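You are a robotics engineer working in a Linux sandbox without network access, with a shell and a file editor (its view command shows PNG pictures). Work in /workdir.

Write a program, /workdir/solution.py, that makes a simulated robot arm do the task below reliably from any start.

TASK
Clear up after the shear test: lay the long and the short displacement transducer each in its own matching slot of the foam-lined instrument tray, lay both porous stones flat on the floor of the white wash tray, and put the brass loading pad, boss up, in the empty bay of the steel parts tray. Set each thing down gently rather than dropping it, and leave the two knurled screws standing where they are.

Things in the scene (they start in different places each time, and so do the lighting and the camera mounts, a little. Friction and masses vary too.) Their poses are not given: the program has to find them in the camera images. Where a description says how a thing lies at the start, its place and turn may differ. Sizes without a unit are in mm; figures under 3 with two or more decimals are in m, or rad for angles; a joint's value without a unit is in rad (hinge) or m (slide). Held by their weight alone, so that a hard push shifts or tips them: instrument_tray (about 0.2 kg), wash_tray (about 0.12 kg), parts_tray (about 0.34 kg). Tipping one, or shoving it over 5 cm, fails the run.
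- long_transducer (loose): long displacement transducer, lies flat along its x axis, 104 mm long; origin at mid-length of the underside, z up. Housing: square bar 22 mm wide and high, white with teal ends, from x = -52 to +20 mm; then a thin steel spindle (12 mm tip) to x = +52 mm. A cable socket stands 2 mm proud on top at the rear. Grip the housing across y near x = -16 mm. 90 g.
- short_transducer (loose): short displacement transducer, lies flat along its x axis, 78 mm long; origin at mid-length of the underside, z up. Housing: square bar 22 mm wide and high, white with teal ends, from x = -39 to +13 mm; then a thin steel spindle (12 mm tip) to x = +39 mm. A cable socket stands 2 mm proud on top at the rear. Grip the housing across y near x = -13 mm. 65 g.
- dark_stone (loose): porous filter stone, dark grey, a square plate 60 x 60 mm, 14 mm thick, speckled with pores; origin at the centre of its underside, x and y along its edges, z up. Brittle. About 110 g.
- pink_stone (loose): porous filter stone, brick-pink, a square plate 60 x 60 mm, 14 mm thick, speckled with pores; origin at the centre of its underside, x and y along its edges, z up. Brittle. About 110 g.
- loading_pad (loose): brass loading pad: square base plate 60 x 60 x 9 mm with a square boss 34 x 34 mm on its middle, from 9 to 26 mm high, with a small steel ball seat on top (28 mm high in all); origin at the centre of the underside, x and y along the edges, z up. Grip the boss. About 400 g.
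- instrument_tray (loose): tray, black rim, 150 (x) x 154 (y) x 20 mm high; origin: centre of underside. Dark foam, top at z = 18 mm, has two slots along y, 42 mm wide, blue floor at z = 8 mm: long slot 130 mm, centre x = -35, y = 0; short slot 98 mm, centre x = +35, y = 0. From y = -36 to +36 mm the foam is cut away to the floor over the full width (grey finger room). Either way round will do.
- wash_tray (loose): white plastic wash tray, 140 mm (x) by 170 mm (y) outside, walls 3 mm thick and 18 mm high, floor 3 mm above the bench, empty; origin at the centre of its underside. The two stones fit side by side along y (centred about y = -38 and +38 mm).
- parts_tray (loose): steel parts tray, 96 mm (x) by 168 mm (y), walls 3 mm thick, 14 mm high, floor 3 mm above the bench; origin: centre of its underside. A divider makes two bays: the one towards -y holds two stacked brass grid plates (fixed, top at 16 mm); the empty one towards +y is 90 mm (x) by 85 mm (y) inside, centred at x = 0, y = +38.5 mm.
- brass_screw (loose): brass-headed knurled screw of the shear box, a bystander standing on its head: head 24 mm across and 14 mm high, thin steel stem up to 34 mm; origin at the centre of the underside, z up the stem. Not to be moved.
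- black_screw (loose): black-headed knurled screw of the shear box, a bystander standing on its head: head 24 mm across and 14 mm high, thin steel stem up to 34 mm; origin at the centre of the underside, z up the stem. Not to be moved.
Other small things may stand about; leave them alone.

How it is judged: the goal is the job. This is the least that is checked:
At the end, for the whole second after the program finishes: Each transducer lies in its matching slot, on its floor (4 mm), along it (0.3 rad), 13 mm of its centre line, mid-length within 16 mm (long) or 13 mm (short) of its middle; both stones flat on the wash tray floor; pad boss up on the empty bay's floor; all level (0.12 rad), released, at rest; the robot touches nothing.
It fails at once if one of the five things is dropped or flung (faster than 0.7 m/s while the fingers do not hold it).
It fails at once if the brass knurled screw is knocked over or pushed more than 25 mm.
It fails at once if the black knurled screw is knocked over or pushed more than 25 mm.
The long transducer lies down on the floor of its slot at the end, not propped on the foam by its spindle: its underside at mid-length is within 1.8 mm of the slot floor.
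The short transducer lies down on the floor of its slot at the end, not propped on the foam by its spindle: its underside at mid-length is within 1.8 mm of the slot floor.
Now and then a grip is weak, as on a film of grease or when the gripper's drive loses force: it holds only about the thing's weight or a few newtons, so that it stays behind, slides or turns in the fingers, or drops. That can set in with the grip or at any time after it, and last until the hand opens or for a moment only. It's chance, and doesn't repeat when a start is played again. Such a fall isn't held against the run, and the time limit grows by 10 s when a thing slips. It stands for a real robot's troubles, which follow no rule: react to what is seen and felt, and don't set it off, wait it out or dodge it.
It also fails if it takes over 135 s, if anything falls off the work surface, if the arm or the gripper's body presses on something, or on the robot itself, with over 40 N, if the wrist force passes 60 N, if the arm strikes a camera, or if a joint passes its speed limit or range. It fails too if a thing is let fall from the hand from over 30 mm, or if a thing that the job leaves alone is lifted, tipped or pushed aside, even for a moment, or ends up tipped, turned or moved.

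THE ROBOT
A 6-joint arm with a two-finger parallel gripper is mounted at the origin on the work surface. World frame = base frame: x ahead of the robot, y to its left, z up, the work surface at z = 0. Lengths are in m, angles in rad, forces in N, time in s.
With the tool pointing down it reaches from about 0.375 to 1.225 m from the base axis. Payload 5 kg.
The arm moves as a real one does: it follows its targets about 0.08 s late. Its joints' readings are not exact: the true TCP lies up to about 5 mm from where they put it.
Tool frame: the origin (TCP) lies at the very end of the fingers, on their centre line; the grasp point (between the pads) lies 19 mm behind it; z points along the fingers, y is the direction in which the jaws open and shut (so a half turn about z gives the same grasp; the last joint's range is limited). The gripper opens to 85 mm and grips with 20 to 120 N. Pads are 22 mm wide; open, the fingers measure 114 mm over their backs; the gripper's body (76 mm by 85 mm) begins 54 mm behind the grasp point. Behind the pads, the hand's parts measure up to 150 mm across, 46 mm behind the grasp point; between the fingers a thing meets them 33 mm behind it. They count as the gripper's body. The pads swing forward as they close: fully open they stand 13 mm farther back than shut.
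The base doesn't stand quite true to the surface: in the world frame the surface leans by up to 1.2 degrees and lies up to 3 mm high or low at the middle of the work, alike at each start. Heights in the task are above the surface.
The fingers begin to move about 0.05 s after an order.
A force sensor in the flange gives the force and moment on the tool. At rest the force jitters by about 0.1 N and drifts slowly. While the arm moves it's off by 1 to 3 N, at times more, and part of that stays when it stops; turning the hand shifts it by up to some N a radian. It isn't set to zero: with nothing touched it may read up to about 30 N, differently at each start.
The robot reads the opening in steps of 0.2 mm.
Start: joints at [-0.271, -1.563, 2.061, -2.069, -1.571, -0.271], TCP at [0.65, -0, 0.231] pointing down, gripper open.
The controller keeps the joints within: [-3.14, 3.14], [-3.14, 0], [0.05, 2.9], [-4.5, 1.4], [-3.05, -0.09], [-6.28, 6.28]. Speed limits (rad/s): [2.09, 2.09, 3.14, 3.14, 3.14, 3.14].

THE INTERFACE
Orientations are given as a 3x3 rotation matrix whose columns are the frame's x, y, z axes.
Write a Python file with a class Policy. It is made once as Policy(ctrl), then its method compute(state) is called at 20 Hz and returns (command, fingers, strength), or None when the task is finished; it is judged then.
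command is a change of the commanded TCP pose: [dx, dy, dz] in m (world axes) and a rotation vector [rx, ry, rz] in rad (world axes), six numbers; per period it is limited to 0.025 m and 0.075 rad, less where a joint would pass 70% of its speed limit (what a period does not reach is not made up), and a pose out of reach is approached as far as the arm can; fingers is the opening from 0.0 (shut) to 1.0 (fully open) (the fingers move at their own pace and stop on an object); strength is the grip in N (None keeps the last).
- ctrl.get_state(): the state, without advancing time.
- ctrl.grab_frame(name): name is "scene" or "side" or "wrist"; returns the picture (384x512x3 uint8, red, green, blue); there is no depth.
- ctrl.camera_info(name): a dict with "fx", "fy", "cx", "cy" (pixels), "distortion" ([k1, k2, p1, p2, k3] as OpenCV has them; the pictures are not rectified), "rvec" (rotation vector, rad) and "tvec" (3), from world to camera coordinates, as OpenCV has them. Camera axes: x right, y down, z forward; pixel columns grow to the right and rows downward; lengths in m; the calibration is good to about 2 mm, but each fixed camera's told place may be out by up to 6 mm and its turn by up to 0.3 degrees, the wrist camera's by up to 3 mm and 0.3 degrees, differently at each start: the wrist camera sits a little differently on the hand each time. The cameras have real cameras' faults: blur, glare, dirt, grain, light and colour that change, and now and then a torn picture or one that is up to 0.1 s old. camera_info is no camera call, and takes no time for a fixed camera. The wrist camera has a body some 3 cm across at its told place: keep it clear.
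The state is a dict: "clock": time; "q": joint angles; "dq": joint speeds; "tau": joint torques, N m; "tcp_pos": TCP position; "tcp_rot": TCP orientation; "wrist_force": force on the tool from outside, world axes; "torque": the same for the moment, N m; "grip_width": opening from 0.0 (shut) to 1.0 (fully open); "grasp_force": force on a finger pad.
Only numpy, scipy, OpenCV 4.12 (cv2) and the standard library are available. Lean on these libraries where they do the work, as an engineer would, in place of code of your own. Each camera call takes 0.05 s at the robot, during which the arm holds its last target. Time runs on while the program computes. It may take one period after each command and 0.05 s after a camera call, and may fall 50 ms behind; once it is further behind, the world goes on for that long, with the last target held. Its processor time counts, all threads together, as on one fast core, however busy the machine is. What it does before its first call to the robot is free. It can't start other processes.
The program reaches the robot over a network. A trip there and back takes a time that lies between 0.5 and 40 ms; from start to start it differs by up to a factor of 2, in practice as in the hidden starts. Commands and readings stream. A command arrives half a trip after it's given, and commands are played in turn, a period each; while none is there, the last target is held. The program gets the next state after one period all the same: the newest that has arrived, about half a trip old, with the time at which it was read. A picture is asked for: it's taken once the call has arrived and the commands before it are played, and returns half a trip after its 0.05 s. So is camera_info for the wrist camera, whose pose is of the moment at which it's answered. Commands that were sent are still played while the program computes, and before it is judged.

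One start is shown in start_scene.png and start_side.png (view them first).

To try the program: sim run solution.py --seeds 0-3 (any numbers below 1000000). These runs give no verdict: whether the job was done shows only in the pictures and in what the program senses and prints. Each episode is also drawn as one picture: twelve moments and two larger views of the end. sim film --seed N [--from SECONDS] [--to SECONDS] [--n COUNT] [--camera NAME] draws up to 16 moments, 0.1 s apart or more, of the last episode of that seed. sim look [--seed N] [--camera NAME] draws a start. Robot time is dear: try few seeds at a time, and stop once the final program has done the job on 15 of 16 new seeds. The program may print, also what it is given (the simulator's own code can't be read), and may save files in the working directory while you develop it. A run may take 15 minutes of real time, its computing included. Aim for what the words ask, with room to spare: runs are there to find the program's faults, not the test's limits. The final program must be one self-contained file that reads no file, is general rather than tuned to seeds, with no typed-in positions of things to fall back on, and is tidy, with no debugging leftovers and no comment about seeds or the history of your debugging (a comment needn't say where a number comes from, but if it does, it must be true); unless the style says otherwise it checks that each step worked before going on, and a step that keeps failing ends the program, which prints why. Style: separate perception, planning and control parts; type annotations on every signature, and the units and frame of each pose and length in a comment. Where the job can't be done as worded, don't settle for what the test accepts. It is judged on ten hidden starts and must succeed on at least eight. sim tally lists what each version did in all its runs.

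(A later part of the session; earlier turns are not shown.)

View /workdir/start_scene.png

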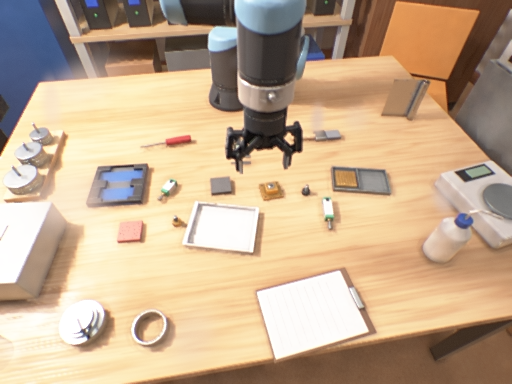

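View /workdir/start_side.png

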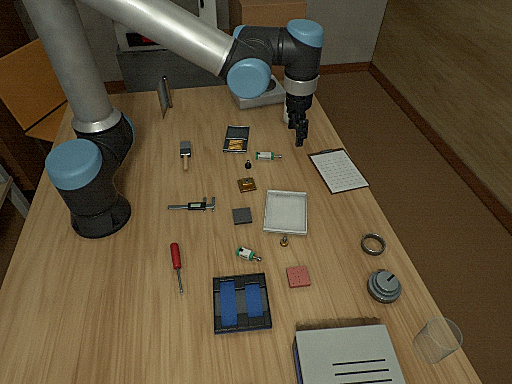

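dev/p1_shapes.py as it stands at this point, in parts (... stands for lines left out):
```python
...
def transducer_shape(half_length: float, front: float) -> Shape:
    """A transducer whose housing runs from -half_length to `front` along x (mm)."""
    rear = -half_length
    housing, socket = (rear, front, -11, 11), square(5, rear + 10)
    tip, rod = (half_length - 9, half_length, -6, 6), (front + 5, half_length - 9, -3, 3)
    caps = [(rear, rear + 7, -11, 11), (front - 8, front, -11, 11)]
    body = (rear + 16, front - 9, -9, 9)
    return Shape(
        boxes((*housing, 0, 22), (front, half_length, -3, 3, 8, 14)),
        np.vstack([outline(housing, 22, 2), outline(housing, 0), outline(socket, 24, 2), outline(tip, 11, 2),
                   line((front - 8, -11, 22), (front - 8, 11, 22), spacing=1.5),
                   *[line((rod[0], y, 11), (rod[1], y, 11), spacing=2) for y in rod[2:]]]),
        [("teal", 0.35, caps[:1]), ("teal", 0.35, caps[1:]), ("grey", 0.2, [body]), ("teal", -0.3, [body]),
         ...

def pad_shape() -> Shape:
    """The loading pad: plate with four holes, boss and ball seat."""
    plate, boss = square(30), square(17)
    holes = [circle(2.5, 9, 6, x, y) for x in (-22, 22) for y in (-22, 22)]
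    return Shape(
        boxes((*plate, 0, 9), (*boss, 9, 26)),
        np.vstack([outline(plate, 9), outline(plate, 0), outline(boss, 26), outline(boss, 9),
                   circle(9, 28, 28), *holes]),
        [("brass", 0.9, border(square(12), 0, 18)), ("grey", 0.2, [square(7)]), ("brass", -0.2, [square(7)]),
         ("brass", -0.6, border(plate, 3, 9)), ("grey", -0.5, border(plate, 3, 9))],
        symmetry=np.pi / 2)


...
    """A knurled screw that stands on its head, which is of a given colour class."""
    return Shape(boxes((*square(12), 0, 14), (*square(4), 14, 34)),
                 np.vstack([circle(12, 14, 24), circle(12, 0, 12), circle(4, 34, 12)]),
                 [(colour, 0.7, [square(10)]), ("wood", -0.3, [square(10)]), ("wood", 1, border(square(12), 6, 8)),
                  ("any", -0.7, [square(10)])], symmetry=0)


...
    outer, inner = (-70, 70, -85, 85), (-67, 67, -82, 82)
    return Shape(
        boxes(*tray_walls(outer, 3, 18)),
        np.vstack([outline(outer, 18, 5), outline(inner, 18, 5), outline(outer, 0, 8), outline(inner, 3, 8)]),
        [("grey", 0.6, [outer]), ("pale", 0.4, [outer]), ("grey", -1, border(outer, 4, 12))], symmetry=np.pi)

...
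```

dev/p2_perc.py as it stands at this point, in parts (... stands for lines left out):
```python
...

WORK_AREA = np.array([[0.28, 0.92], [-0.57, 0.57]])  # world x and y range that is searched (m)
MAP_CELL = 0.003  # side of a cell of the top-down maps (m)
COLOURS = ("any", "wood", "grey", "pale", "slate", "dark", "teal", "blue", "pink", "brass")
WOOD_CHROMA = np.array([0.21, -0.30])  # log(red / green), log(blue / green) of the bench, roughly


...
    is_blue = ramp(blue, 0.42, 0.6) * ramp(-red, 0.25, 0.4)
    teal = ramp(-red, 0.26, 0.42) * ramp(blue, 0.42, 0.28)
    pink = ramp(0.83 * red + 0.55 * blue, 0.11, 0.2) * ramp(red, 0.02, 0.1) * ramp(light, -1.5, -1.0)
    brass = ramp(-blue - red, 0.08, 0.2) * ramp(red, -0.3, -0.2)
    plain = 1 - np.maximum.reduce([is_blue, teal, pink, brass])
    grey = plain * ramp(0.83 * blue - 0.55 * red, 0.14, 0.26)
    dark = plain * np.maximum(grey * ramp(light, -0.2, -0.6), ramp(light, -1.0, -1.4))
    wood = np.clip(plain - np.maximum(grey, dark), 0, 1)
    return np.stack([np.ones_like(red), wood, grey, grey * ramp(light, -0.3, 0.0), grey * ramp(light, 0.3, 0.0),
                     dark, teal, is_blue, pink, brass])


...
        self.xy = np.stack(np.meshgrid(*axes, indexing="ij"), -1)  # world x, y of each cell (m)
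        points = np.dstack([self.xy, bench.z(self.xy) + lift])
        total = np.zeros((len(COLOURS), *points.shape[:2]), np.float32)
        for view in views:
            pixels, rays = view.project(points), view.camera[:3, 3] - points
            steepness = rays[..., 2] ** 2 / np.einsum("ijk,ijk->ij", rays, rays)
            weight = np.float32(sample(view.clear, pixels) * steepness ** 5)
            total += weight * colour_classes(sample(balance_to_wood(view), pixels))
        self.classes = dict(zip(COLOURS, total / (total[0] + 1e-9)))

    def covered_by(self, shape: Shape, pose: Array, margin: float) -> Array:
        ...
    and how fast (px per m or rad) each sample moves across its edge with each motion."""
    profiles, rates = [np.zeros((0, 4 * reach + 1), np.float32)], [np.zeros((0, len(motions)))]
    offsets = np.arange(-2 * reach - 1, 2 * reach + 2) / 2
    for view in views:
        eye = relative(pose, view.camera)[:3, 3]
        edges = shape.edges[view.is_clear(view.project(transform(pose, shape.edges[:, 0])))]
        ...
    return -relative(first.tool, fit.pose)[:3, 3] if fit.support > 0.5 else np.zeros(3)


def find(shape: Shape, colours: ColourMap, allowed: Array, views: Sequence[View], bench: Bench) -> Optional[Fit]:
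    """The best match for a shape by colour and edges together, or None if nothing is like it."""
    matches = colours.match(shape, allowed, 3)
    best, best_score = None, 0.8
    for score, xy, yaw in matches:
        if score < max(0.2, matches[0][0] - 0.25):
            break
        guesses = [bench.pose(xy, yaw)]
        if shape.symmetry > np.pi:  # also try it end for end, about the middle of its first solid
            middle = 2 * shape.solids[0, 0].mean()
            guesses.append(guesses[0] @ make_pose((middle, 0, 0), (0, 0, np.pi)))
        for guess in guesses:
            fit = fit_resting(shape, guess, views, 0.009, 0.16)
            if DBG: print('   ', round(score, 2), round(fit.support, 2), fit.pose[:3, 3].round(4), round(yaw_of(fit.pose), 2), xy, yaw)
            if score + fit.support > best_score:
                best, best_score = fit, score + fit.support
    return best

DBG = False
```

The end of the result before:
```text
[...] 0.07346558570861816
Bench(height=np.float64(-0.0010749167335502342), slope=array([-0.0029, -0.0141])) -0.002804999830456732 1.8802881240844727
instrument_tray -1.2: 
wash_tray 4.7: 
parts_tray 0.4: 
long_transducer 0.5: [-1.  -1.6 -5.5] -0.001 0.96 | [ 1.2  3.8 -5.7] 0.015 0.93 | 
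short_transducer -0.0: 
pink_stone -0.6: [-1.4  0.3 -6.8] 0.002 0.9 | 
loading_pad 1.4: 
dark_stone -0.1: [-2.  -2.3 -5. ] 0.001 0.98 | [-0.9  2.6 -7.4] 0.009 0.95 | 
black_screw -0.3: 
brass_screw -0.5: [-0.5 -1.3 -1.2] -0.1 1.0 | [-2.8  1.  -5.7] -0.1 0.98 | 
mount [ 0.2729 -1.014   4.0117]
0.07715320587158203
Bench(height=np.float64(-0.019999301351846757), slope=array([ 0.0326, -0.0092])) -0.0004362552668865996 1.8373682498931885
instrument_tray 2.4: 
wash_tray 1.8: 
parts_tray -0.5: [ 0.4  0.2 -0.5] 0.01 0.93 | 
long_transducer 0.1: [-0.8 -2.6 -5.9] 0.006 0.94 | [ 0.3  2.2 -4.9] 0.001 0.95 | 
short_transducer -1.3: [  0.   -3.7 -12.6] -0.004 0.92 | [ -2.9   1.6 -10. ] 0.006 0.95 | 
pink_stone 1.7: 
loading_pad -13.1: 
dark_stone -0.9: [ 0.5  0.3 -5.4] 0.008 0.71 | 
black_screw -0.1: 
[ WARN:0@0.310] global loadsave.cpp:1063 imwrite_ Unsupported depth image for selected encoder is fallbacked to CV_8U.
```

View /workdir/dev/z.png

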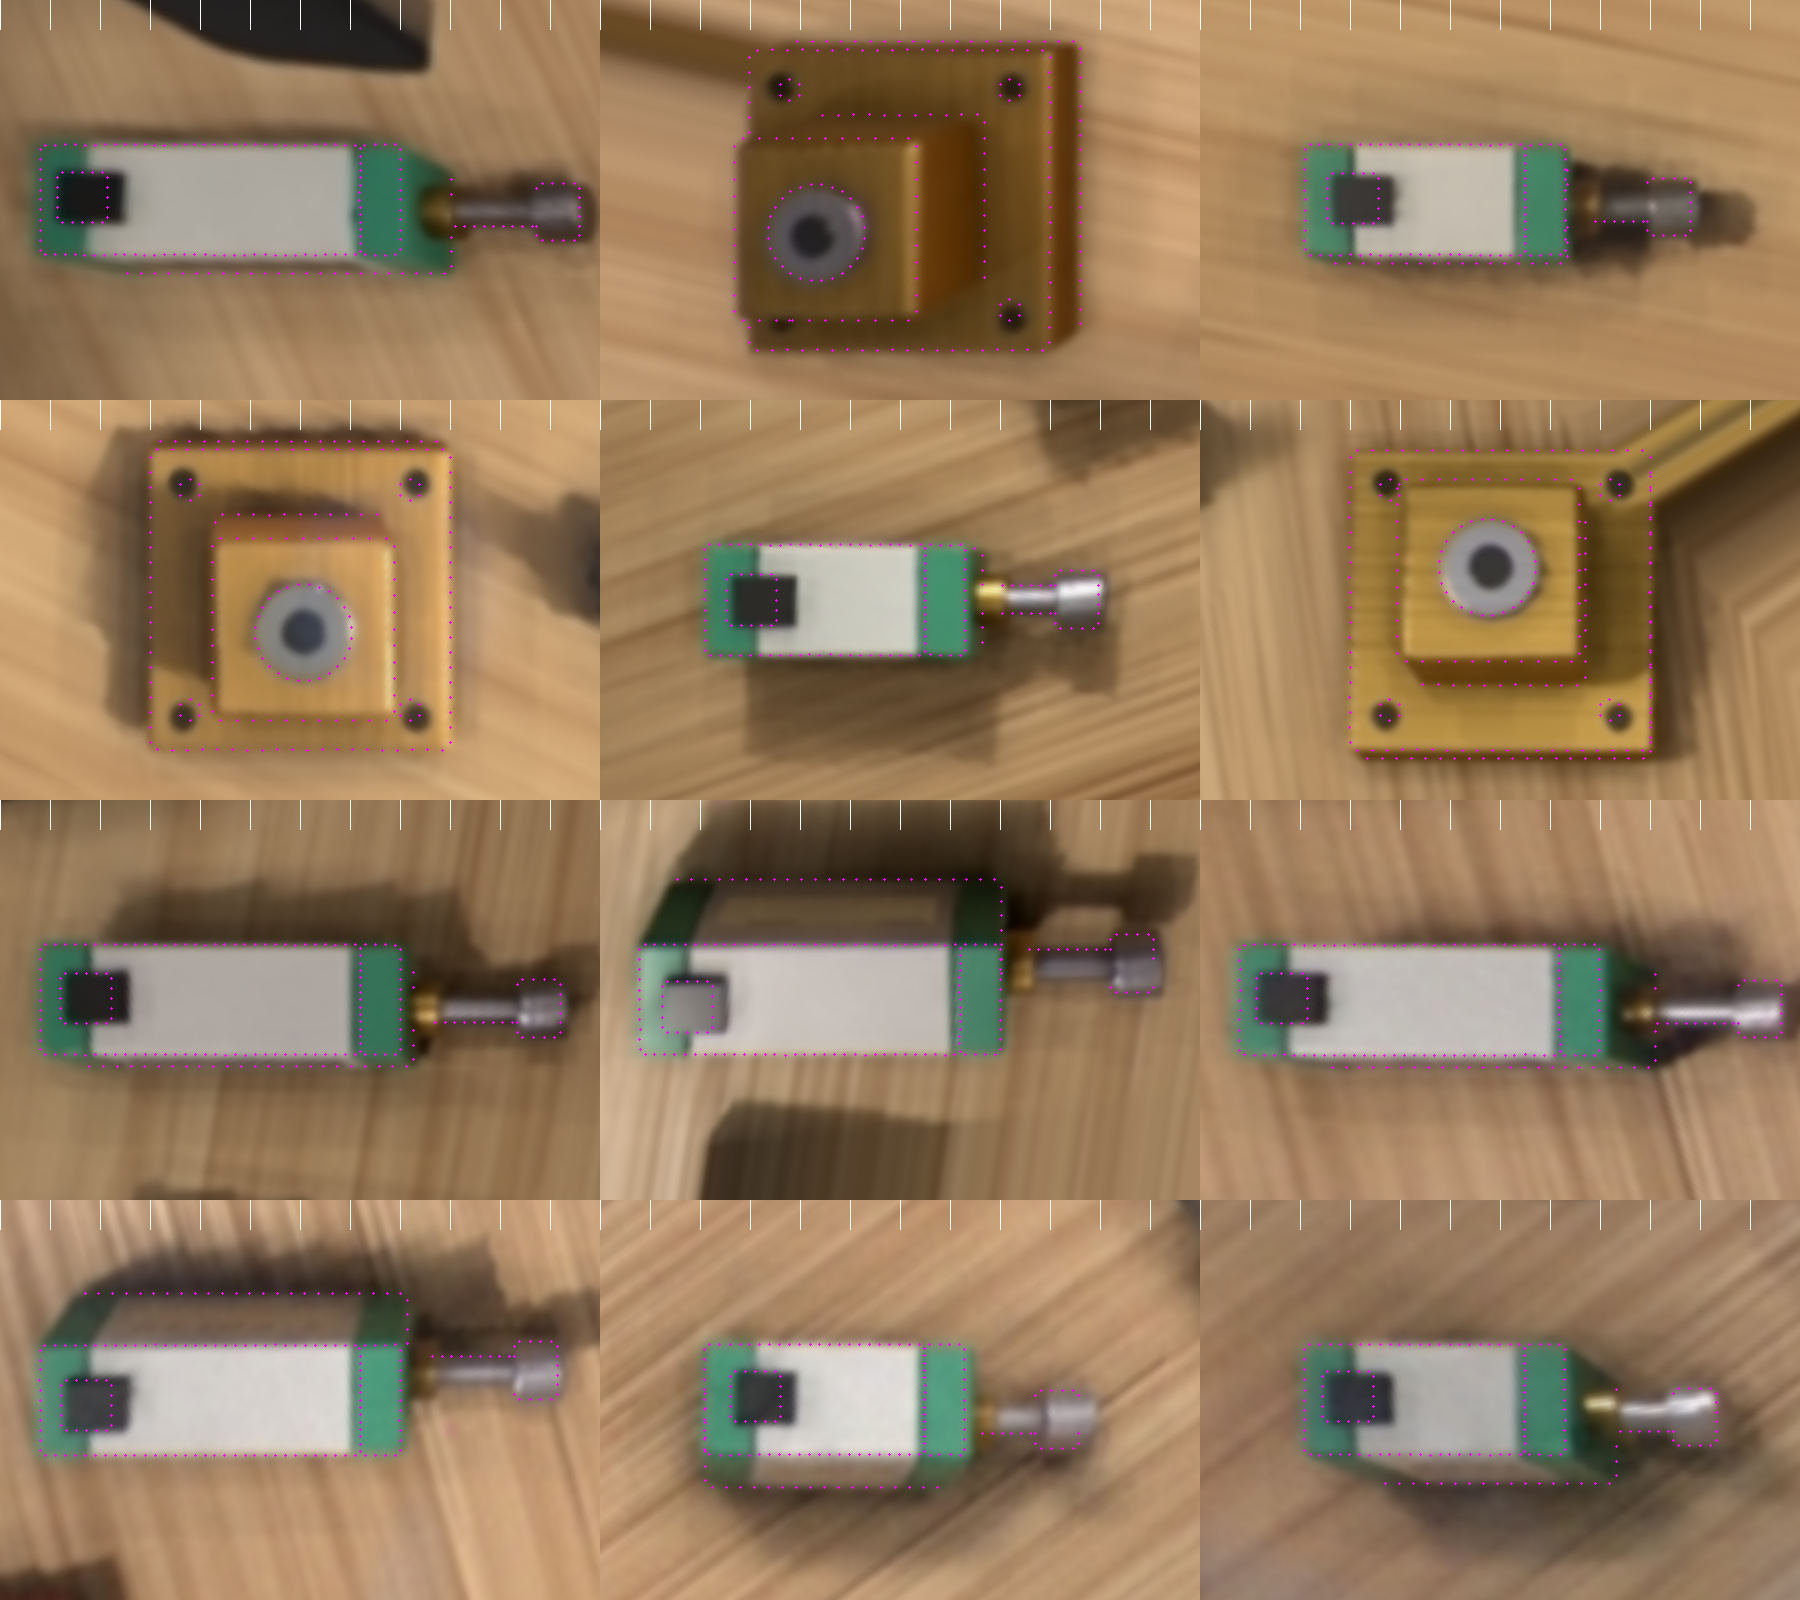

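```bash
cd /workdir; cat > dev/sub.py <<'E'
def sub(f,a,b):
    s=open(f).read(); assert s.count(a)==1,(s.count(a),a); open(f,'w').write(s.replace(a,b))
E
cd dev; python3 - <<'E'
from sub import sub
f='p1_shapes.py'
sub(f,"square(5, rear + 10)","(rear + 5, rear + 17, -5, 5)")
sub(f,"[(rear, rear + 7, -11, 11), (front - 8, front, -11, 11)]","[(rear, rear + 8, -11, 11), (front - 10, front, -11, 11)]")
sub(f,"(rear + 16, front - 9, -9, 9)","(rear + 17, front - 11, -9, 9)")
sub(f,"line((front - 8, -11, 22), (front - 8, 11, 22), spacing=1.5)","line((front - 10, -11, 22), (front - 10, 11, 22), spacing=1.5)")
sub(f,"for x in (-22, 22) for y in (-22, 22)","for x in (-23, 23) for y in (-23, 23)")
sub(f,"""np.vstack([outline(plate, 9), outline(plate, 0), outline(boss, 26), outline(boss, 9),
                   circle(9, 28, 28), *holes]),""","""np.vstack([outline(square(29.5), 9), outline(plate, 0), outline(square(16.5), 26), outline(boss, 9),
                   circle(9, 28, 24), circle(4, 28, 12), *holes]),""")
sub(f,"""[("brass", 0.9, border(square(12), 0, 18)), ("grey", 0.2, [square(7)]), ("brass", -0.2, [square(7)]),
         ("brass", -0.6, border(plate, 3, 9)), ("grey", -0.5, border(plate, 3, 9))],
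        symmetry=np.pi / 2)""","""[("brass", 0.7, rim), ("grey", -0.5, rim), ("grey", 0.5, [square(7)]), ("brass", -0.2, [square(7)]),
         ("brass", -0.6, border(plate, 3, 9))],
        patch_height=0.019, symmetry=np.pi / 2)""")
sub(f,"plate, boss = square(30), square(17)","plate, boss, rim = square(30), square(17), border(square(12), 0, 18)")
sub(f,"""[(colour, 0.7, [square(10)]), ("wood", -0.3, [square(10)]), ("wood", 1, border(square(12), 6, 8)),
                  ("any", -0.7, [square(10)])], symmetry=0)""","""[(colour, 0.4, [square(10)]), ("wood", -0.6, [square(10)]), ("wood", 0.6, border(square(12), 6, 8))],
                 symmetry=0)""")
sub(f,"outline(outer, 0, 8), outline(inner, 3, 8)]","outline(outer, 0, 8)]")
f='p2_perc.py'
sub(f,'("any", "wood",','("wood",')
sub(f,"np.stack([np.ones_like(red), wood, grey, grey * ramp(light, -0.3, 0.0), grey * ramp(light, 0.3, 0.0),\n                     dark,","np.stack([wood, grey, grey * ramp(light, -0.3, 0.0), grey * ramp(light, 0.3, 0.0),\n                     dark,")
sub(f,"ramp(-blue - red, 0.08, 0.2)","ramp(-blue - red, 0.05, 0.17)")
sub(f,"""        for view in views:
            pixels, rays""","""        total[COLOURS.index("wood")] = weights = np.full(points.shape[:2], 1e-6, np.float32)
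        for view in views:
            pixels, rays""")
sub(f,"""        self.classes = dict(zip(COLOURS, total / (total[0] + 1e-9)))""","""            weights += weight
        self.classes = dict(zip(COLOURS, total / weights))""")
s=open(f).read()
s=s[:s.index("def find(")]+'''def find(shape: Shape, colours: ColourMap, allowed: Array, views: Sequence[View], bench: Bench) -> Optional[Fit]:
    """The best match for a shape by colour and edges together, or None if nothing is like it."""
    matches = colours.match(shape, allowed, 4)
    best, best_score = None, 0.9
    for score, xy, yaw in matches:
        if score < 0.12 or score + 1 < best_score + 0.05:
            break
        guesses = [bench.pose(xy, yaw)]
        if shape.symmetry > np.pi:  # also try it end for end, about the middle of its first solid
            guesses.append(guesses[0] @ make_pose((2 * shape.solids[0, 0].mean(), 0, 0), (0, 0, np.pi)))
        elif shape.symmetry == np.pi / 2 and score < 0.6:  # faint colours say little about a square's turn
            guesses += [bench.pose(xy, yaw + turn * np.pi / 8) for turn in (1, 2, 3)]
        for guess in guesses:
            fit = fit_resting(shape, guess, views, 0.009, 0.2)
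            dbg('   cand', round(score, 2), round(fit.support, 2), fit.pose[:3, 3].round(4), round(yaw_of(fit.pose), 2)) #DBG
            if score + fit.support > best_score:
                best, best_score = fit, score + fit.support
    return best


def fit_held(shape: Shape, pose: Array, view: View) -> Fit:
    """Fits a thing between the pads, which may have slid or turned there, from its expected world pose."""
    tool = relative(pose, view.tool)
    ahead, across, down = tool[:3, :3].T
    shifts = [np.r_[ahead, 0, 0, 0], np.r_[down, 0, 0, 0]]
    pivot = tool[:3, 3] - 0.008 * down
    pitch = np.r_[np.cross(pivot, across), across]
    motions = [*shifts, pitch, np.r_[across, 0, 0, 0]]
    best = refine_edges(shape, pose, [view], motions)
    if best.support < GOOD_SUPPORT:
        for angle in (0, -0.3, 0.3, -0.6, 0.6, -0.9, 0.9):
            guess = pose @ make_pose(pivot, angle * across) @ make_pose(-pivot)
            guess = search_edges(shape, guess, [view], [(shifts[0], 0.008), (shifts[1], 0.012), (pitch, 0.15)])
            fit = refine_edges(shape, guess, [view], motions)
            if fit.support > best.support + 0.03:
                best = fit
    return best


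class Scene:
    """What is known about the bench and the things on it."""

    def __init__(self, views: Sequence[View]) -> None:
        """Finds everything in views that together cover the work area."""
        self.poses: dict[str, Array] = {}  # world frame
        maps = {lift: ColourMap(views, Bench(), lift, WORK_AREA) for lift in {s.patch_height for s in SHAPES.values()}}
        low = maps[min(maps)]
        free = np.ones(low.xy.shape[:2], bool)
        for name, shape in SHAPES.items():
            dbg(name) #DBG
            fit = find(shape, maps[shape.patch_height], free, views, Bench())
            if fit is not None:
                self.poses[name] = fit.pose
                free &= ~low.covered_by(shape, fit.pose, 0.012)
        missing = [name for name in SHAPES if name not in self.poses and "screw" not in name]
        if missing:
            raise StepFailed("not found: " + ", ".join(missing))
        self.bench = Bench.through(np.array([pose[:3, 3] for pose in self.poses.values()]))
        dbg(self.bench, {n: round((p[2,3]-self.bench.z(p[:2,3]))*1e3,1) for n,p in self.poses.items()}) #DBG
        self.poses = {name: self.bench.pose(pose[:2, 3], yaw_of(pose)) for name, pose in self.poses.items()}
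        strange = cv2.morphologyEx(np.uint8(free & (low.classes["wood"] < 0.3)), cv2.MORPH_OPEN, np.ones((2, 2)))
        self.clutter = low.xy[strange > 0]  # world x, y (m) of whatever else stands about

    def refind(self, name: str, views: Sequence[View], area: Array) -> bool:
        """Seeks a thing that is not where it was thought, in a world area given as WORK_AREA."""
        shape = SHAPES[name]
        colours = ColourMap(views, self.bench, shape.patch_height + 0.003, area)
        allowed = np.ones(colours.xy.shape[:2], bool)
        for other, pose in self.poses.items():
            if other != name and "tray" not in other and "tray" not in name:
                allowed &= ~colours.covered_by(SHAPES[other], pose, -0.005)
        fit = find(shape, colours, allowed, views, self.bench)
        if fit is not None:
            self.poses[name] = fit.pose
        return fit is not None


'''
s=s.replace('''WOOD_CHROMA =''','''GOOD_SUPPORT, POOR_SUPPORT = 0.75, 0.5  # shares of a shape's edges that a fit finds in the pictures
WOOD_CHROMA =''')
open(f,'w').write(s)
E
cat > p3_plan.py <<'E'
# ======================================================================================
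# Planning
# ======================================================================================

POINT_DOWN = make_pose(rotvec=(np.pi, 0, 0))  # turns a frame with z up into a tool frame
INNER_REACH = 0.39  # m from the base axis that the TCP keeps
CARRY_HEIGHT = 0.048  # m from the bench to the underside of a carried thing; the screws are 0.034 high
RELEASE_GAP = 0.005  # m by which each pad leaves a thing that is set down
SURVEY_STOPS = ((0.65, 0.27), (0.44, 0.27), (0.44, 0.0), (0.44, -0.27), (0.65, -0.27))  # TCP, world x, y (m)
SURVEY_HEIGHT = 0.27  # TCP, world z (m)


@dataclass(frozen=True)
class Job:
    """How one thing is gripped and where it belongs."""

    tray: str
    spots: Sequence[tuple[float, float, float]]  # places for the thing's origin (m, tray frame)
    turns: Sequence[float]  # its allowed headings in the tray, and of the grip on it (rad)
    tolerance: tuple[float, float]  # how far off its spot it may end up (m, along the tray's x and y)
    width: float  # m between the pads
    grip_x: float  # where it is gripped (m, own frame)
    tip_z: float  # height of the fingertips on it (m, own frame)
    strength: float  # N


SQUARE_TURNS = (0, np.pi / 2, np.pi, -np.pi / 2)
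STONE_JOB = Job("wash_tray", [(0, -0.0395, 0.003), (0, 0.0395, 0.003)], SQUARE_TURNS, (0.025, 0.007),
                0.060, 0, 0.0025, 40)
JOBS = {
    "long_transducer": Job("instrument_tray", [(-0.035, 0, 0.008)], (np.pi / 2, -np.pi / 2), (0.007, 0.009),
                           0.022, -0.016, 0.004, 40),
    "short_transducer": Job("instrument_tray", [(0.035, 0, 0.008)], (np.pi / 2, -np.pi / 2), (0.007, 0.007),
                            0.022, -0.013, 0.004, 40),
    "dark_stone": STONE_JOB,
    "pink_stone": STONE_JOB,
    "loading_pad": Job("parts_tray", [(0, 0.0385, 0.003)], SQUARE_TURNS, (0.011, 0.009), 0.034, 0, 0.012, 70),
}


@dataclass
class Grasp:
    """A way to take a thing."""

    tool: Array  # TCP pose once the fingers are shut on it, in the thing's frame
    opening: float  # m between the pads on the way down
    cost: float  # near 0 if there is room to spare, about 1 if the fingers would just touch something


def surface_points(shape: Shape) -> Array:
    """Points on the top faces of a shape's solids (m, own frame)."""
    return np.array([(x, y, z1) for (x0, x1), (y0, y1), (_, z1) in shape.solids
                     for x in np.linspace(x0, x1, int((x1 - x0) / 0.005) + 2)
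                     for y in np.linspace(y0, y1, int((y1 - y0) / 0.005) + 2)])


SURFACES = {name: surface_points(shape) for name, shape in SHAPES.items()}


def obstacles(scene: Scene, skipped: str, near: Array) -> tuple[Array, Array]:
    """World points (m) close to the point `near`: on the known things other than `skipped`, and on clutter."""
    known = np.vstack([transform(pose, SURFACES[name]) for name, pose in scene.poses.items() if name != skipped])
    clutter = np.c_[scene.clutter, scene.bench.z(scene.clutter) + 0.02]
    return tuple(points[np.linalg.norm(points[:, :2] - near[:2], axis=1) < 0.11] for points in (known, clutter))


def crowding(tool: Array, width: float, opening: float, nearby: tuple[Array, Array]) -> float:
    """Cost of having the fingers at a world pose, anywhere between `width` and `opening` (m) apart."""
    cost = 0.0
    for points, weight in zip(nearby, (1.0, 0.3)):
        local = transform(np.linalg.inv(tool), points)
        x, y = np.abs(local[local[:, 2] < -pad_setback(width) + 0.001, :2]).T
        dx, dy = x - PAD_HALF_WIDTH, np.maximum(y - opening / 2 - FINGER_THICKNESS, width / 2 - y)
        gaps = np.hypot(np.maximum(dx, 0), np.maximum(dy, 0)) + np.minimum(np.maximum(dx, dy), 0)
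        cost += weight * np.exp(-gaps.min(initial=1) / 0.004)
    return float(cost)


def turning(start: Array, end: Array) -> float:
    """Small cost of turning the hand between two world poses; it also keeps the last joint near its middle."""
    return 0.01 * abs(yaw_of(end) - yaw_of(start)) + 0.02 * max(0.0, abs(yaw_of(end)) - np.pi / 2)


def plan_grasp(scene: Scene, name: str, tool: Array) -> Grasp:
    """The grasp with the most room for the fingers, starting from the TCP at the world pose `tool`."""
    job, pose = JOBS[name], scene.poses[name]
    nearby = obstacles(scene, name, pose[:3, 3])
    centre = (job.grip_x, 0, job.tip_z - pad_setback(job.width))
    options = []
    for turn, shift, gap in itertools.product(job.turns, (0, -0.006, 0.006), (0.012, 0.009, 0.006, 0.004)):
        local = make_pose(centre, (0, 0, turn - job.turns[0])) @ make_pose((shift, 0, 0)) @ POINT_DOWN
        opening = job.width + 2 * gap
        cost = crowding(pose @ local, job.width, opening, nearby) + np.exp(-gap / 0.003) + 25 * abs(shift)
        options.append(Grasp(local, opening, cost + turning(tool, pose @ local)))
    return min(options, key=lambda grasp: grasp.cost)


def free_spots(scene: Scene, name: str) -> list[Array]:
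    """The thing's spots (m, tray frame); of several, the one farthest from the other things that go there."""
    job = JOBS[name]
    spots = [np.array(spot) for spot in job.spots]
    for other in JOBS:
        place = relative(scene.poses[job.tray], scene.poses[other])[:2, 3]
        if other != name and JOBS[other] is job and np.abs(place).max() < 0.11:
            return [max(spots, key=lambda spot: np.linalg.norm(spot[:2] - place))]
    return spots


def plan_placement(scene: Scene, name: str, grip: Array, tool: Array) -> Array:
    """The thing's goal pose in its tray's frame, given the TCP pose in the thing's frame and in the world."""
    job, tray = JOBS[name], scene.poses[JOBS[name].tray]

    def cost(goal: Array) -> float:
        end = tray @ goal @ grip
        nearby = obstacles(scene, name, end[:3, 3])
        jaws_along_y = abs((goal @ grip)[1, 1])  # two spots in a row leave finger room only along x
        return (crowding(end, job.width, job.width + 2 * RELEASE_GAP, nearby) + 3 * turning(tool, end)
                + (len(job.spots) - 1) * jaws_along_y + 0.1 * np.linalg.norm(end[:3, 3] - tool[:3, 3]))

    return min((make_pose(spot, (0, 0, turn)) for spot in free_spots(scene, name) for turn in job.turns), key=cost)


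def in_place(scene: Scene, name: str) -> bool:
    """Whether a thing lies on its spot, square to its tray and down on the floor."""
    job = JOBS[name]
    pose = relative(scene.poses[job.tray], scene.poses[name])
    askew = min(abs(wrap(yaw_of(pose) - turn)) for turn in job.turns)
    return askew < 0.12 and any((np.abs(pose[:3, 3] - spot) < (*job.tolerance, 0.006)).all()
                                for spot in free_spots(scene, name))


def next_job(scene: Scene, names: Iterable[str], tool: Array) -> str:
    """The thing to take next: a near one, unless its neighbours hem it in."""
    return min(names, key=lambda name: plan_grasp(scene, name, tool).cost
               + 0.5 * np.linalg.norm(scene.poses[name][:2, 3] - tool[:2, 3]))


def bezier(start: Array, bend: Array, end: Array, shares: Array) -> Array:
    """Points at the given shares (0 to 1) of the curve from `start` to `end` that is drawn towards `bend`."""
    u = shares[:, None]
    return (1 - u) ** 2 * start + 2 * u * (1 - u) * bend + u ** 2 * end


def plan_route(scene: Scene, name: Optional[str], start: Array, end: Array) -> Array:
    """The `bend` (world, m) of a short curve between two world points that stays in reach and,
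    if the thing `name` is carried, passes beside the screws and other things rather than over them."""
    middle = (start + end) / 2
    steps = np.linspace(-0.3, 0.3, 13)
    bends = middle + np.array([(x, y, 0) for x in steps for y in steps])
    paths = bezier(start, bends[:, None], end, np.linspace(0, 1, 25))[..., :2]
    toll = 1 + 30 * ramp(np.linalg.norm(paths, axis=2), INNER_REACH + 0.02, INNER_REACH)
    toll += 30 * ramp(np.maximum(paths[..., 0] - 0.80, np.abs(paths[..., 1]) - 0.45), 0, 0.02)
    for other, pose in scene.poses.items():
        if name is not None and other != name:
            outside = np.abs((paths - pose[:2, 3]) @ pose[:2, :2]) - SHAPES[other].bounds[:2, 1]
            distance = np.linalg.norm(np.maximum(outside, 0), axis=2)
            toll += (8 if "screw" in other else 1.5) * ramp(distance, 0.07, 0.03)
    lengths = np.linalg.norm(np.diff(paths, axis=1), axis=2)
    costs = (lengths * (toll[:, 1:] + toll[:, :-1]) / 2).sum(1) + 0.05 * np.linalg.norm(bends - middle, axis=1)
    return bends[costs.argmin()]


def viewpoint(bench: Bench, xy: Array, yaw: float, lift: float) -> Array:
    """World TCP pose, `lift` (m) above the bench, that has world x, y (m) in the clear part of the picture."""
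    place = xy - 0.05 * np.array([np.cos(yaw), np.sin(yaw)])
    place *= max(1.0, INNER_REACH / np.linalg.norm(place))
    return bench.pose(place, yaw, lift) @ POINT_DOWN


def raised(pose: Array, lift: float) -> Array:
    """A world pose moved up by `lift` (m)."""
    return make_pose((0, 0, lift)) @ pose


E
cat > p4_ctrl.py <<'E'
# ======================================================================================
# Control. Each behaviour is a generator that yields one command per period.
# ======================================================================================

Command = tuple[Array, float, float]  # change of the TCP pose (world axes), fingers (0 to 1), strength (N)
Steps = Generator[Command, None, Any]

PERIOD = 0.05  # s
TRAVEL_SPEED, CARRY_SPEED, APPROACH_SPEED, CREEP_SPEED = 0.42, 0.28, 0.10, 0.012  # m/s at the most
TURN_SPEED = 1.35  # rad/s at the most
ACCELERATION = 1.2  # m/s^2 at the most
TOUCH_FORCE, BUMP_FORCE = 4.0, 9.0  # N that mean contact when creeping and when approaching
ATTEMPTS = 5  # per thing


class Slipped(Exception):
    """The thing is no longer between the fingers."""


class Arm:
    """Motion, gripper and wrist camera."""

    def __init__(self, ctrl: Any) -> None:
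        self.ctrl = ctrl
        self.state: dict[str, Any] = ctrl.get_state()
        self.target = self.tool()  # the commanded TCP pose, world frame
        self.opening, self.strength = MAX_OPENING, 40.0  # as commanded; m and N
        self.held_width: Optional[float] = None  # m between the pads while a thing is held
        self.camera_shift = np.zeros(3)  # correction of the camera's told place (m, tool frame)

    def tool(self) -> Array:
        """The measured TCP pose, world frame."""
        pose = make_pose(self.state["tcp_pos"])
        pose[:3, :3] = self.state["tcp_rot"]
        return pose

    def width(self) -> float:
        """The measured opening (m)."""
        return float(self.state["grip_width"]) * MAX_OPENING

    def lifting_force(self) -> float:
        """Force on the tool along world z (N), with the sensor's unknown offset."""
        return float(self.state["wrist_force"][2])

    def has_lost_grip(self) -> bool:
        """Whether the fingers have shut further than the held thing would let them."""
        return self.held_width is not None and self.width() < self.held_width - 0.006

    def step(self, target: Array) -> Steps:
        """Commands a world TCP pose for one period."""
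        turn = Rotation.from_matrix(target[:3, :3] @ self.target[:3, :3].T).as_rotvec()
        change, self.target = np.r_[target[:3, 3] - self.target[:3, 3], turn], target
        yield change, self.opening / MAX_OPENING, self.strength

    def wait(self, periods: int) -> Steps:
        """Holds the target."""
        for _ in range(periods):
            yield from self.step(self.target)

    def settle(self) -> Steps:
        """Waits until the arm is still."""
        yield from self.wait(3)
        for _ in range(10):
            if np.abs(self.state["dq"]).max() < 0.012:
                break
            yield from self.wait(1)

    def move(self, goal: Array, speed: float, bend: Optional[Array] = None,
             stop: Optional[Callable[[], bool]] = None) -> Steps:
        """Moves smoothly to a world TCP pose and settles, on a curve if `bend` (world, m) is given.

        Returns False if `stop` ended the move early; raises Slipped if a held thing was lost."""
        for _ in range(3):
            previous = self.target
            for pose in trajectory(self.target, goal, speed, bend):
                if self.has_lost_grip():
                    yield from self.brake(self.target[:3, 3] - previous[:3, 3])
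                    raise Slipped
                if stop is not None and stop():
                    return False
                previous = self.target
                yield from self.step(pose)
            yield from self.settle()
            error = relative(goal, self.tool())
            if stop is not None or (np.linalg.norm(error[:3, 3]) < 0.0015 and abs(yaw_of(error)) < 0.01):
                return stop is None or not stop()
            self.target, bend = self.tool(), None  # the controller cut the move short: go on from here
        raise StepFailed(f"the arm cannot reach {goal[:3, 3].round(3)}")

    def brake(self, stride: Array) -> Steps:
        """Slows to a halt from a given shift per period (m, world frame)."""
        for share in (0.7, 0.4, 0.15):
            yield from self.step(make_pose(share * stride) @ self.target)

    def lower(self, goal: Array, speed: float) -> Steps:
        """Moves down to a world TCP pose; on bumping into something, backs off and returns False."""
        rest = self.lifting_force()
        arrived = yield from self.move(goal, speed, stop=lambda: self.lifting_force() - rest > BUMP_FORCE)
        if not arrived:
            yield from self.step(raised(self.tool(), 0.003))
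            yield from self.settle()
        return arrived

    def creep(self, depth: float) -> Steps:
        """Creeps down by at most `depth` (m) until contact; returns whether there was any."""
        forces, heights = [self.lifting_force()], [self.tool()[2, 3]]
        for _ in range(int(depth / (CREEP_SPEED * PERIOD))):
            yield from self.step(raised(self.target, -CREEP_SPEED * PERIOD))
            if self.has_lost_grip():
                raise Slipped
            if self.lifting_force() - np.median(forces[:5]) > TOUCH_FORCE:
                yield from self.step(raised(self.target, heights[-1] - self.target[2, 3]))
                return True
            forces.append(self.lifting_force())
            heights.append(self.tool()[2, 3])
        return False

    def set_fingers(self, opening: float) -> Steps:
        """Moves the fingers to an opening (m), or onto whatever is in their way, and waits for them."""
        self.opening, self.held_width = min(opening, MAX_OPENING), None
        widths = []
        for _ in range(40):
            yield from self.wait(1)
            widths.append(self.width())
            if abs(widths[-1] - self.opening) < 0.001 or (len(widths) > 5 and np.ptp(widths[-3:]) < 0.0003):
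                break

    def look(self) -> View:
        """A wrist picture with the hand masked out; the arm must be still."""
        frame, info = self.ctrl.grab_frame("wrist"), self.ctrl.camera_info("wrist")
        self.state = self.ctrl.get_state()
        rec('view', frame, info, self.state, self.camera_shift) #DBG
        view = make_view(frame, info, self.tool())
        view.camera[:3, 3] += view.tool[:3, :3] @ self.camera_shift
        view.hide(hand_shape(self.width()), view.tool)
        return view

    def calibrate(self, views: Sequence[View]) -> None:
        """Corrects the camera's place, in these views of the open hand and in all later ones."""
        shift = mount_error(views)
        self.camera_shift += shift
        dbg('mount', shift * 1e3) #DBG
        for view in views:
            view.camera[:3, 3] += view.tool[:3, :3] @ shift


def trajectory(start: Array, goal: Array, speed: float, bend: Optional[Array]) -> list[Array]:
    """World TCP poses, one per period, from rest to rest. The heading never passes through a half turn."""
    middle = (start[:3, 3] + goal[:3, 3]) / 2 if bend is None else bend
    curve = bezier(start[:3, 3], middle, goal[:3, 3], np.linspace(0, 1, 41))
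    distances = np.r_[0, np.cumsum(np.linalg.norm(np.diff(curve, axis=0), axis=1) + 1e-9)]
    yaws = yaw_of(start), yaw_of(goal)
    leans = [Rotation.from_rotvec((0, 0, -yaw)) * Rotation.from_matrix(pose[:3, :3])
             for yaw, pose in zip(yaws, (start, goal))]
    lean = (leans[1] * leans[0].inv()).as_rotvec()
    angle = np.hypot(yaws[1] - yaws[0], np.linalg.norm(lean))
    cruise = max(distances[-1] / speed, angle / TURN_SPEED)  # s that it would take at full speed
    effort = max(distances[-1] / ACCELERATION, angle / 6.0) * np.pi / 2  # s^2
    run_up = max(min(effort / (cruise + 1e-9), np.sqrt(effort)), PERIOD)
    count = int(np.ceil((max(cruise, run_up) + run_up) / PERIOD))
    times = (np.arange(count) + 0.5) * PERIOD
    pace = np.sin(np.pi / 2 * np.minimum(np.minimum(times, count * PERIOD - times) / run_up, 1)) ** 2
    poses = []
    for share in np.cumsum(pace) / pace.sum():
        position = [np.interp(share * distances[-1], distances, axis) for axis in curve.T]
        poses.append(make_pose(position, (0, 0, yaws[0] + share * (yaws[1] - yaws[0])))
                     @ make_pose(rotvec=share * lean) @ make_pose(rotvec=leans[0].as_rotvec()))
    return poses


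class Policy:
    """Surveys the bench, then takes each thing to its tray and checks that it lies right."""

    def __init__(self, ctrl: Any) -> None:
        self.arm = Arm(ctrl)
        self.scene: Scene
        self.steps = self.run()

    def compute(self, state: dict[str, Any]) -> Optional[Command]:
        """The command for the next period, or None when the program is over."""
        self.arm.state = state
        rec('state', state, self.arm.target, self.arm.opening) #DBG
        command = next(self.steps, None)
        if command is None: dump() #DBG
        return command

    def say(self, text: str) -> None:
        """Prints a line of the log."""
        print(f"{self.arm.state['clock']:6.1f} s  {text}")

    def run(self) -> Steps:
        """The whole task."""
        try:
            views = yield from self.survey()
            self.arm.calibrate(views)
            self.scene = Scene(views)
            waiting = list(JOBS)
            while waiting:
                name = next_job(self.scene, waiting, self.arm.target)
                yield from self.put_away(name)
                waiting.remove(name)
            self.say("done: all five things were seen in their places")
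        except StepFailed as failure:
            self.say(f"giving up: {failure}")

    def survey(self) -> Steps:
        """Views that cover the work area."""
        views = [self.arm.look()]
        for x, y in SURVEY_STOPS:
            yield from self.arm.move(make_pose((x, y, SURVEY_HEIGHT)) @ POINT_DOWN, TRAVEL_SPEED)
            views.append(self.arm.look())
        return views

    def put_away(self, name: str) -> Steps:
        """Takes a thing to its place, again and again if need be, until it is seen there."""
        for _ in range(ATTEMPTS):
            try:
                grip = yield from self.pick(name)
                if grip is not None:
                    yield from self.place(name, grip)
            except Slipped:
                self.say(f"{name} slipped out of the fingers")
                self.scene.poses[name] = self.scene.bench.pose(self.arm.tool()[:2, 3], yaw_of(self.scene.poses[name]))
            yield from self.inspect(name)
            if in_place(self.scene, name):
                self.say(f"{name} is in place")
                return
            self.say(f"{name} is not in place")
        raise StepFailed(f"{name} is still not in place after {ATTEMPTS} attempts")

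    def travel(self, goal: Array) -> Steps:
        """Moves the empty hand to a world TCP pose above the things."""
        yield from self.arm.move(goal, TRAVEL_SPEED, plan_route(self.scene, None, self.arm.target[:3, 3], goal[:3, 3]))

    def inspect(self, name: str) -> Steps:
        """Lifts the empty hand and measures where a thing and, if it is in sight, its tray are."""
        arm, scene, tray = self.arm, self.scene, JOBS[name].tray
        arm.held_width = None
        clearance = scene.bench.z(arm.target[:2, 3]) + 0.05 - arm.target[2, 3]
        if clearance > 0:
            yield from arm.move(raised(arm.target, clearance), 2 * APPROACH_SPEED)
        arm.opening = MAX_OPENING
        yield from arm.settle()
        views = [arm.look()]
        yield from self.travel(viewpoint(scene.bench, scene.poses[name][:2, 3], yaw_of(arm.target), 0.10))
        views.insert(0, arm.look())
        fit = fit_resting(SHAPES[name], scene.poses[name], views, 0.008, 0.12)
        dbg('inspect', round(fit.support, 2), relative(scene.poses[name], fit.pose)[:3, 3] * 1e3) #DBG
        if fit.support > GOOD_SUPPORT:
            scene.poses[name] = fit.pose
        else:
            yield from self.search(name, views)
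        if np.linalg.norm(scene.poses[tray][:2, 3] - scene.poses[name][:2, 3]) < 0.1:
            self.update_tray(tray, views)
            dbg('  in tray', relative(scene.poses[tray], scene.poses[name])[:3, 3] * 1e3, round(yaw_of(relative(scene.poses[tray], scene.poses[name])), 3)) #DBG

    def search(self, name: str, views: Sequence[View]) -> Steps:
        """Finds a lost thing: in the given views, else from higher up, else anywhere on the bench."""
        arm, scene = self.arm, self.scene
        xy = scene.poses[name][:2, 3]
        area = xy[:, None] + np.array([-0.18, 0.18])
        if scene.refind(name, views, area):
            return
        arm.opening = MAX_OPENING
        yield from self.travel(viewpoint(scene.bench, xy, yaw_of(arm.target), 0.22))
        if scene.refind(name, [*views, arm.look()], area):
            return
        if not scene.refind(name, (yield from self.survey()), WORK_AREA):
            raise StepFailed(f"{name} is lost")

    def update_tray(self, tray: str, views: Sequence[View]) -> None:
        """Corrects a tray's pose from close views of it."""
        shape, pose = SHAPES[tray], self.scene.poses[tray]
        guess = search_edges(shape, pose, views, [(ALONG_X, 0.008), (ALONG_Y, 0.008), (ABOUT_Z, 0.05)])
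        fit = refine_edges(shape, guess, views, [ALONG_X, ALONG_Y, ABOUT_Z])
        dbg('  tray', round(fit.support, 2), relative(pose, fit.pose)[:3, 3] * 1e3, round(yaw_of(relative(pose, fit.pose)), 3)) #DBG
        if fit.support > POOR_SUPPORT:
            self.scene.poses[tray] = fit.pose

    def pick(self, name: str) -> Steps:
        """Grips and lifts a thing. Returns the TCP pose in the thing's frame, or None if that failed."""
        arm, scene, job, shape = self.arm, self.scene, JOBS[name], SHAPES[name]
        grasp = plan_grasp(scene, name, arm.target)
        arm.opening = MAX_OPENING
        views = []
        for over in (False, True):
            pose = scene.poses[name]
            yield from self.travel(raised(pose @ grasp.tool, 0.045) if over else
                                   viewpoint(scene.bench, pose[:2, 3], yaw_of(pose @ grasp.tool), 0.075))
            views.append(arm.look())
            fit = fit_resting(shape, pose, views, 0.008, 0.12)
            dbg(round(arm.state['clock'],1), 'pick', name, round(fit.support, 2), relative(pose, fit.pose)[:3, 3] * 1e3, round(yaw_of(relative(pose, fit.pose)), 3), round(grasp.cost, 2), grasp.opening) #DBG
            if fit.support < POOR_SUPPORT:
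                return None
            if over:
                scene.poses[name] = fit.pose
        goal = scene.poses[name] @ grasp.tool
        arm.opening, arm.strength = grasp.opening, job.strength
        yield from arm.move(raised(goal, 0.04), APPROACH_SPEED)
        yield from arm.set_fingers(grasp.opening)
        if not (yield from arm.lower(raised(goal, 0.003), APPROACH_SPEED)):
            self.say(f"the fingers met something on the way down to {name}")
            return None
        if 1: #DBG
            touched = yield from arm.creep(0.022) #DBG
            z = arm.target[2, 3] + pad_setback(arm.width()) #DBG
            dbg('  touch', touched, 'vs fit', round((z - scene.poses[name][2, 3]) * 1e3, 1), 'vs bench', round((z - scene.bench.z(goal[:2, 3])) * 1e3, 1), 'abs', goal[:2,3], round(z*1e3,1)) #DBG
            if 'pad' not in name or grasp.opening > .065: #DBG
                scene.poses[name][2, 3] = z #DBG
            yield from arm.move(scene.poses[name] @ grasp.tool, APPROACH_SPEED) #DBG
        yield from arm.set_fingers(0.0)
        dbg('  gripped', arm.width() * 1e3, arm.state['grasp_force']) #DBG
        if abs(arm.width() - job.width) > 0.004:
            self.say(f"the fingers shut to {arm.width() / MM:.0f} mm on {name}")
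            yield from arm.set_fingers(grasp.opening)
            return None
        arm.held_width = arm.width()
        yield from arm.move(raised(arm.target, CARRY_HEIGHT), APPROACH_SPEED)
        self.measure_grip(name, grasp.tool, arm.look())
        return grasp.tool

    def measure_grip(self, name: str, grip: Array, view: View) -> Array:
        """The TCP pose in the held thing's frame, as seen, given the pose that is expected."""
        fit = fit_held(SHAPES[name], view.tool @ np.linalg.inv(grip), view)
        d = relative(view.tool, fit.pose) @ grip #DBG
        dbg('  held', round(fit.support, 2), d[:3, 3] * 1e3, Rotation.from_matrix(d[:3, :3]).as_rotvec()) #DBG
        return relative(fit.pose, view.tool) if fit.support > POOR_SUPPORT else grip

    def place(self, name: str, grip: Array) -> Steps:
        """Carries the held thing to its tray, sets it down and lets go."""
        arm, scene, job = self.arm, self.scene, JOBS[name]
        goal = plan_placement(scene, name, grip, arm.target)
        above = raised(scene.poses[job.tray] @ goal @ grip, CARRY_HEIGHT - goal[2, 3])
        yield from arm.move(above, CARRY_SPEED, plan_route(scene, name, arm.target[:3, 3], above[:3, 3]))
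        view = arm.look()
        seen = self.measure_grip(name, grip, view)
        view.hide(SHAPES[name], view.tool @ np.linalg.inv(seen))
        self.update_tray(job.tray, [view])
        end = scene.poses[job.tray] @ goal @ grip
        yield from arm.move(raised(end, 0.03), APPROACH_SPEED)
        yield from arm.lower(raised(end, 0.006), APPROACH_SPEED)
        touched = yield from arm.creep(0.016)
        dbg(round(arm.state['clock'],1), '  set', touched, round((arm.target[2, 3] - end[2, 3]) * 1e3, 1)) #DBG
        if not touched:
            raise StepFailed(f"found no floor under {name}")
        scene.poses[name] = arm.target @ np.linalg.inv(grip)
        yield from arm.set_fingers(job.width + 2 * RELEASE_GAP)
E
cat > dbg.txt <<'E'
import pickle, os, time
np.set_printoptions(precision=3, suppress=True, linewidth=200)
REC = []
def dbg(*a): print(*a)
def rec(*a): REC.append(tuple(x.copy() if isinstance(x, np.ndarray) else x for x in a))
def dump():
    f = f'data/r_{int(time.time())%100000}_{os.getpid()}_{np.random.default_rng().integers(1000)}.pkl'; pickle.dump(REC, open(f, 'wb')); print(f)
E
cat > build.sh <<'E'
cd /workdir/dev
cat p0_head.py p1_shapes.py p2_perc.py p3_plan.py p4_ctrl.py dbg.txt > debug.py
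cat p0_head.py p1_shapes.py p2_perc.py p3_plan.py p4_ctrl.py | grep -v '#DBG' > ../solution.py
E
sh build.sh; cd ..; sim run dev/debug.py --seeds 2
```

```text
seed 2: ran (53.58 s, 2.32 s of it while the program computed)
  peaks (forces smoothed over 0.04 s; joint_speed as a share of its limit): {'wrist_N': 24.76, 'joint_speed': 0.47}
  printed:
    mount [ 2.453 -0.417  1.636]
    instrument_tray
       cand 0.83 0.92 [ 0.374 -0.241 -0.   ] 0.26
       cand 0.83 0.82 [ 0.374 -0.241 -0.001] -2.89
    wash_tray
       cand 0.67 0.79 [ 0.67  -0.051  0.001] 2.91
       cand 0.63 0.6 [ 0.668 -0.063  0.001] 2.91
       cand 0.56 0.42 [ 0.662 -0.022 -0.003] 1.34
       cand 0.52 0.22 [ 0.642 -0.11  -0.004] 1.35
    parts_tray
       cand 0.69 0.98 [ 0.339  0.416 -0.013] 0.21
       cand 0.69 0.82 [ 0.338  0.417 -0.014] -2.94
    long_transducer
       cand 0.74 0.96 [ 0.455  0.105 -0.005] -0.83
       cand 0.74 0.73 [ 0.433  0.129 -0.005] 2.31
    short_transducer
       cand 0.74 0.95 [ 0.667  0.173 -0.005] -1.77
       cand 0.74 0.7 [ 0.672  0.199 -0.006] 1.37
    pink_stone
       cand 0.97 0.82 [ 0.68  -0.229  0.002] 0.42
    loading_pad
       cand 0.72 0.89 [ 0.564 -0.246  0.001] 1.13
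    dark_stone
       cand 0.9 0.91 [ 0.514 -0.07  -0.002] 0.95
    black_screw
       cand 0.89 0.96 [ 0.596 -0.183 -0.003] -0.2
    brass_screw
       cand 0.48 0.4 [ 0.813 -0.022 -0.012] -0.2
       cand 0.45 0.69 [ 0.303 -0.044 -0.011] -0.2
       cand 0.42 0.18 [ 0.817  0.414 -0.002] -0.2
       cand 0.41 0.94 [ 0.574  0.191 -0.008] -0.2
    Bench(height=np.float64(-0.007963237415749804), slope=array([ 0.009, -0.018])) {'instrument_tray': np.float64(0.1), 'wash_tray': np.float64(1.6), 'parts_tray': np.float64(-0.4), 'long_transducer': np.float64(0.8), 'short_transducer': np.float64(0.3), 'pink_stone': np.float64(-0.3), 'loading_pad': np.float64(-0.7), 'dark_stone': np.float64(0.7), 'black_screw': np.float64(-3.7), 'brass_screw': np.float64(-1.4)}
    10.4 pick pink_stone 0.86 [ 0.52  -0.127 -3.451] 0.002 0.02 0.08399999999999999
    11.2 pick pink_stone 0.87 [ 0.24  -0.056 -2.693] 0.0 0.02 0.08399999999999999
      touch True vs fit 5.2 vs bench 2.5 abs [ 0.68  -0.229] 4.6
      gripped 58.4887587822014 43.80313038825989
      held 0.8 [-1.131 -0.145  6.678] [-0.    -0.017  0.   ]
      held 0.89 [-0.761 -0.04   6.235] [0.    0.017 0.   ]
      tray 0.97 [ 0.652 -8.     0.   ] -0.003
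    17.5   set True 3.9
    inspect 0.93 [-0.076 -0.215 -5.989]
      tray 0.87 [-0.395  9.036  0.   ] 0.001
      in tray [ 0.174 30.598  0.913] -1.569
      19.4 s  pink_stone is not in place
    20.0 pick pink_stone 1.0 [ 0.198 -0.097 -0.638] -0.0 7.01 0.068
    20.8 pick pink_stone 0.94 [-0.011 -0.061  0.011] 0.001 7.01 0.068
      touch True vs fit 5.0 vs bench 5.9 abs [ 0.662 -0.082] 5.3
      gripped 58.4887587822014 43.382309675216675
      held 0.92 [-0.658  0.003  6.298] [-0.    0.02  0.  ]
      held 0.93 [-0.652 -0.002  6.307] [-0.    0.02  0.  ]
      tray 0.96 [-0.582 -8.     0.   ] 0.003
    25.7   set True 3.9
    inspect 0.91 [ 0.145 -0.12  -6.01 ]
      tray 0.85 [-0.294  8.003  0.   ] 0.002
      in tray [ 0.176 31.411  0.895] -1.571
      27.6 s  pink_stone is not in place
    28.2 pick pink_stone 1.0 [ 0.244 -0.088 -0.611] 0.001 7.02 0.068
    29.0 pick pink_stone 0.94 [ 0.038 -0.061  0.1  ] 0.001 7.02 0.068
      touch True vs fit 5.0 vs bench 6.0 abs [ 0.663 -0.083] 5.4
      gripped 58.4887587822014 43.17812919616699
      held 0.88 [-0.713 -0.025  6.363] [0.   0.02 0.  ]
      held 0.89 [-0.73  -0.016  6.365] [0.   0.02 0.  ]
      tray 0.96 [-0.518 -7.998  0.   ] 0.003
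    33.9   set True 3.9
    inspect 0.93 [ 0.007 -0.203 -5.988]
      tray 0.85 [-0.338  8.032  0.   ] 0.002
      in tray [ 0.146 31.52   0.934] -1.57
      35.8 s  pink_stone is not in place
    36.4 pick pink_stone 1.0 [ 0.153 -0.106 -0.728] -0.001 6.97 0.068
    37.2 pick pink_stone 0.93 [-0.066 -0.07  -0.029] -0.0 6.97 0.068
      touch True vs fit 5.0 vs bench 5.9 abs [ 0.664 -0.083] 5.3
      gripped 58.4887587822014 43.24733018875122
      held 0.91 [-0.665  0.007  6.251] [-0.     0.019  0.   ]
      held 0.91 [-0.654 -0.011  6.284] [0.    0.019 0.   ]
      tray 0.96 [-0.577 -8.     0.   ] 0.003
    42.1   set True 3.9
    inspect 0.91 [ 0.111 -0.139 -6.   ]
      tray 0.85 [-0.276  8.046  0.   ] 0.002
      in tray [ 0.143 31.403  0.91 ] -1.571
      44.0 s  pink_stone is not in place
    44.6 pick pink_stone 1.0 [ 0.242 -0.093 -0.619] 0.0 6.96 0.068
    45.4 pick pink_stone 0.94 [ 0.037 -0.062  0.091] 0.001 6.96 0.068
      touch True vs fit 5.0 vs bench 6.0 abs [ 0.665 -0.083] 5.4
      gripped 58.4887587822014 43.228511810302734
      held 0.88 [-0.71  -0.024  6.355] [-0.    0.02  0.  ]
      held 0.89 [-0.724 -0.01   6.37 ] [ 0.    0.02 -0.  ]
      tray 0.97 [-0.511 -7.998  0.   ] 0.002
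    50.3   set True 3.9
    inspect 0.93 [ 0.002 -0.196 -5.996]
      tray 0.85 [-0.324  8.065  0.   ] 0.002
      in tray [ 0.141 31.492  0.906] -1.57
      52.2 s  pink_stone is not in place
      52.2 s  giving up: pink_stone is still not in place after 5 attempts
    data/r_26287_9617_142.pkl
seed 2 drawn, picture: /workdir/pics/film_8_2.png
1 run
```

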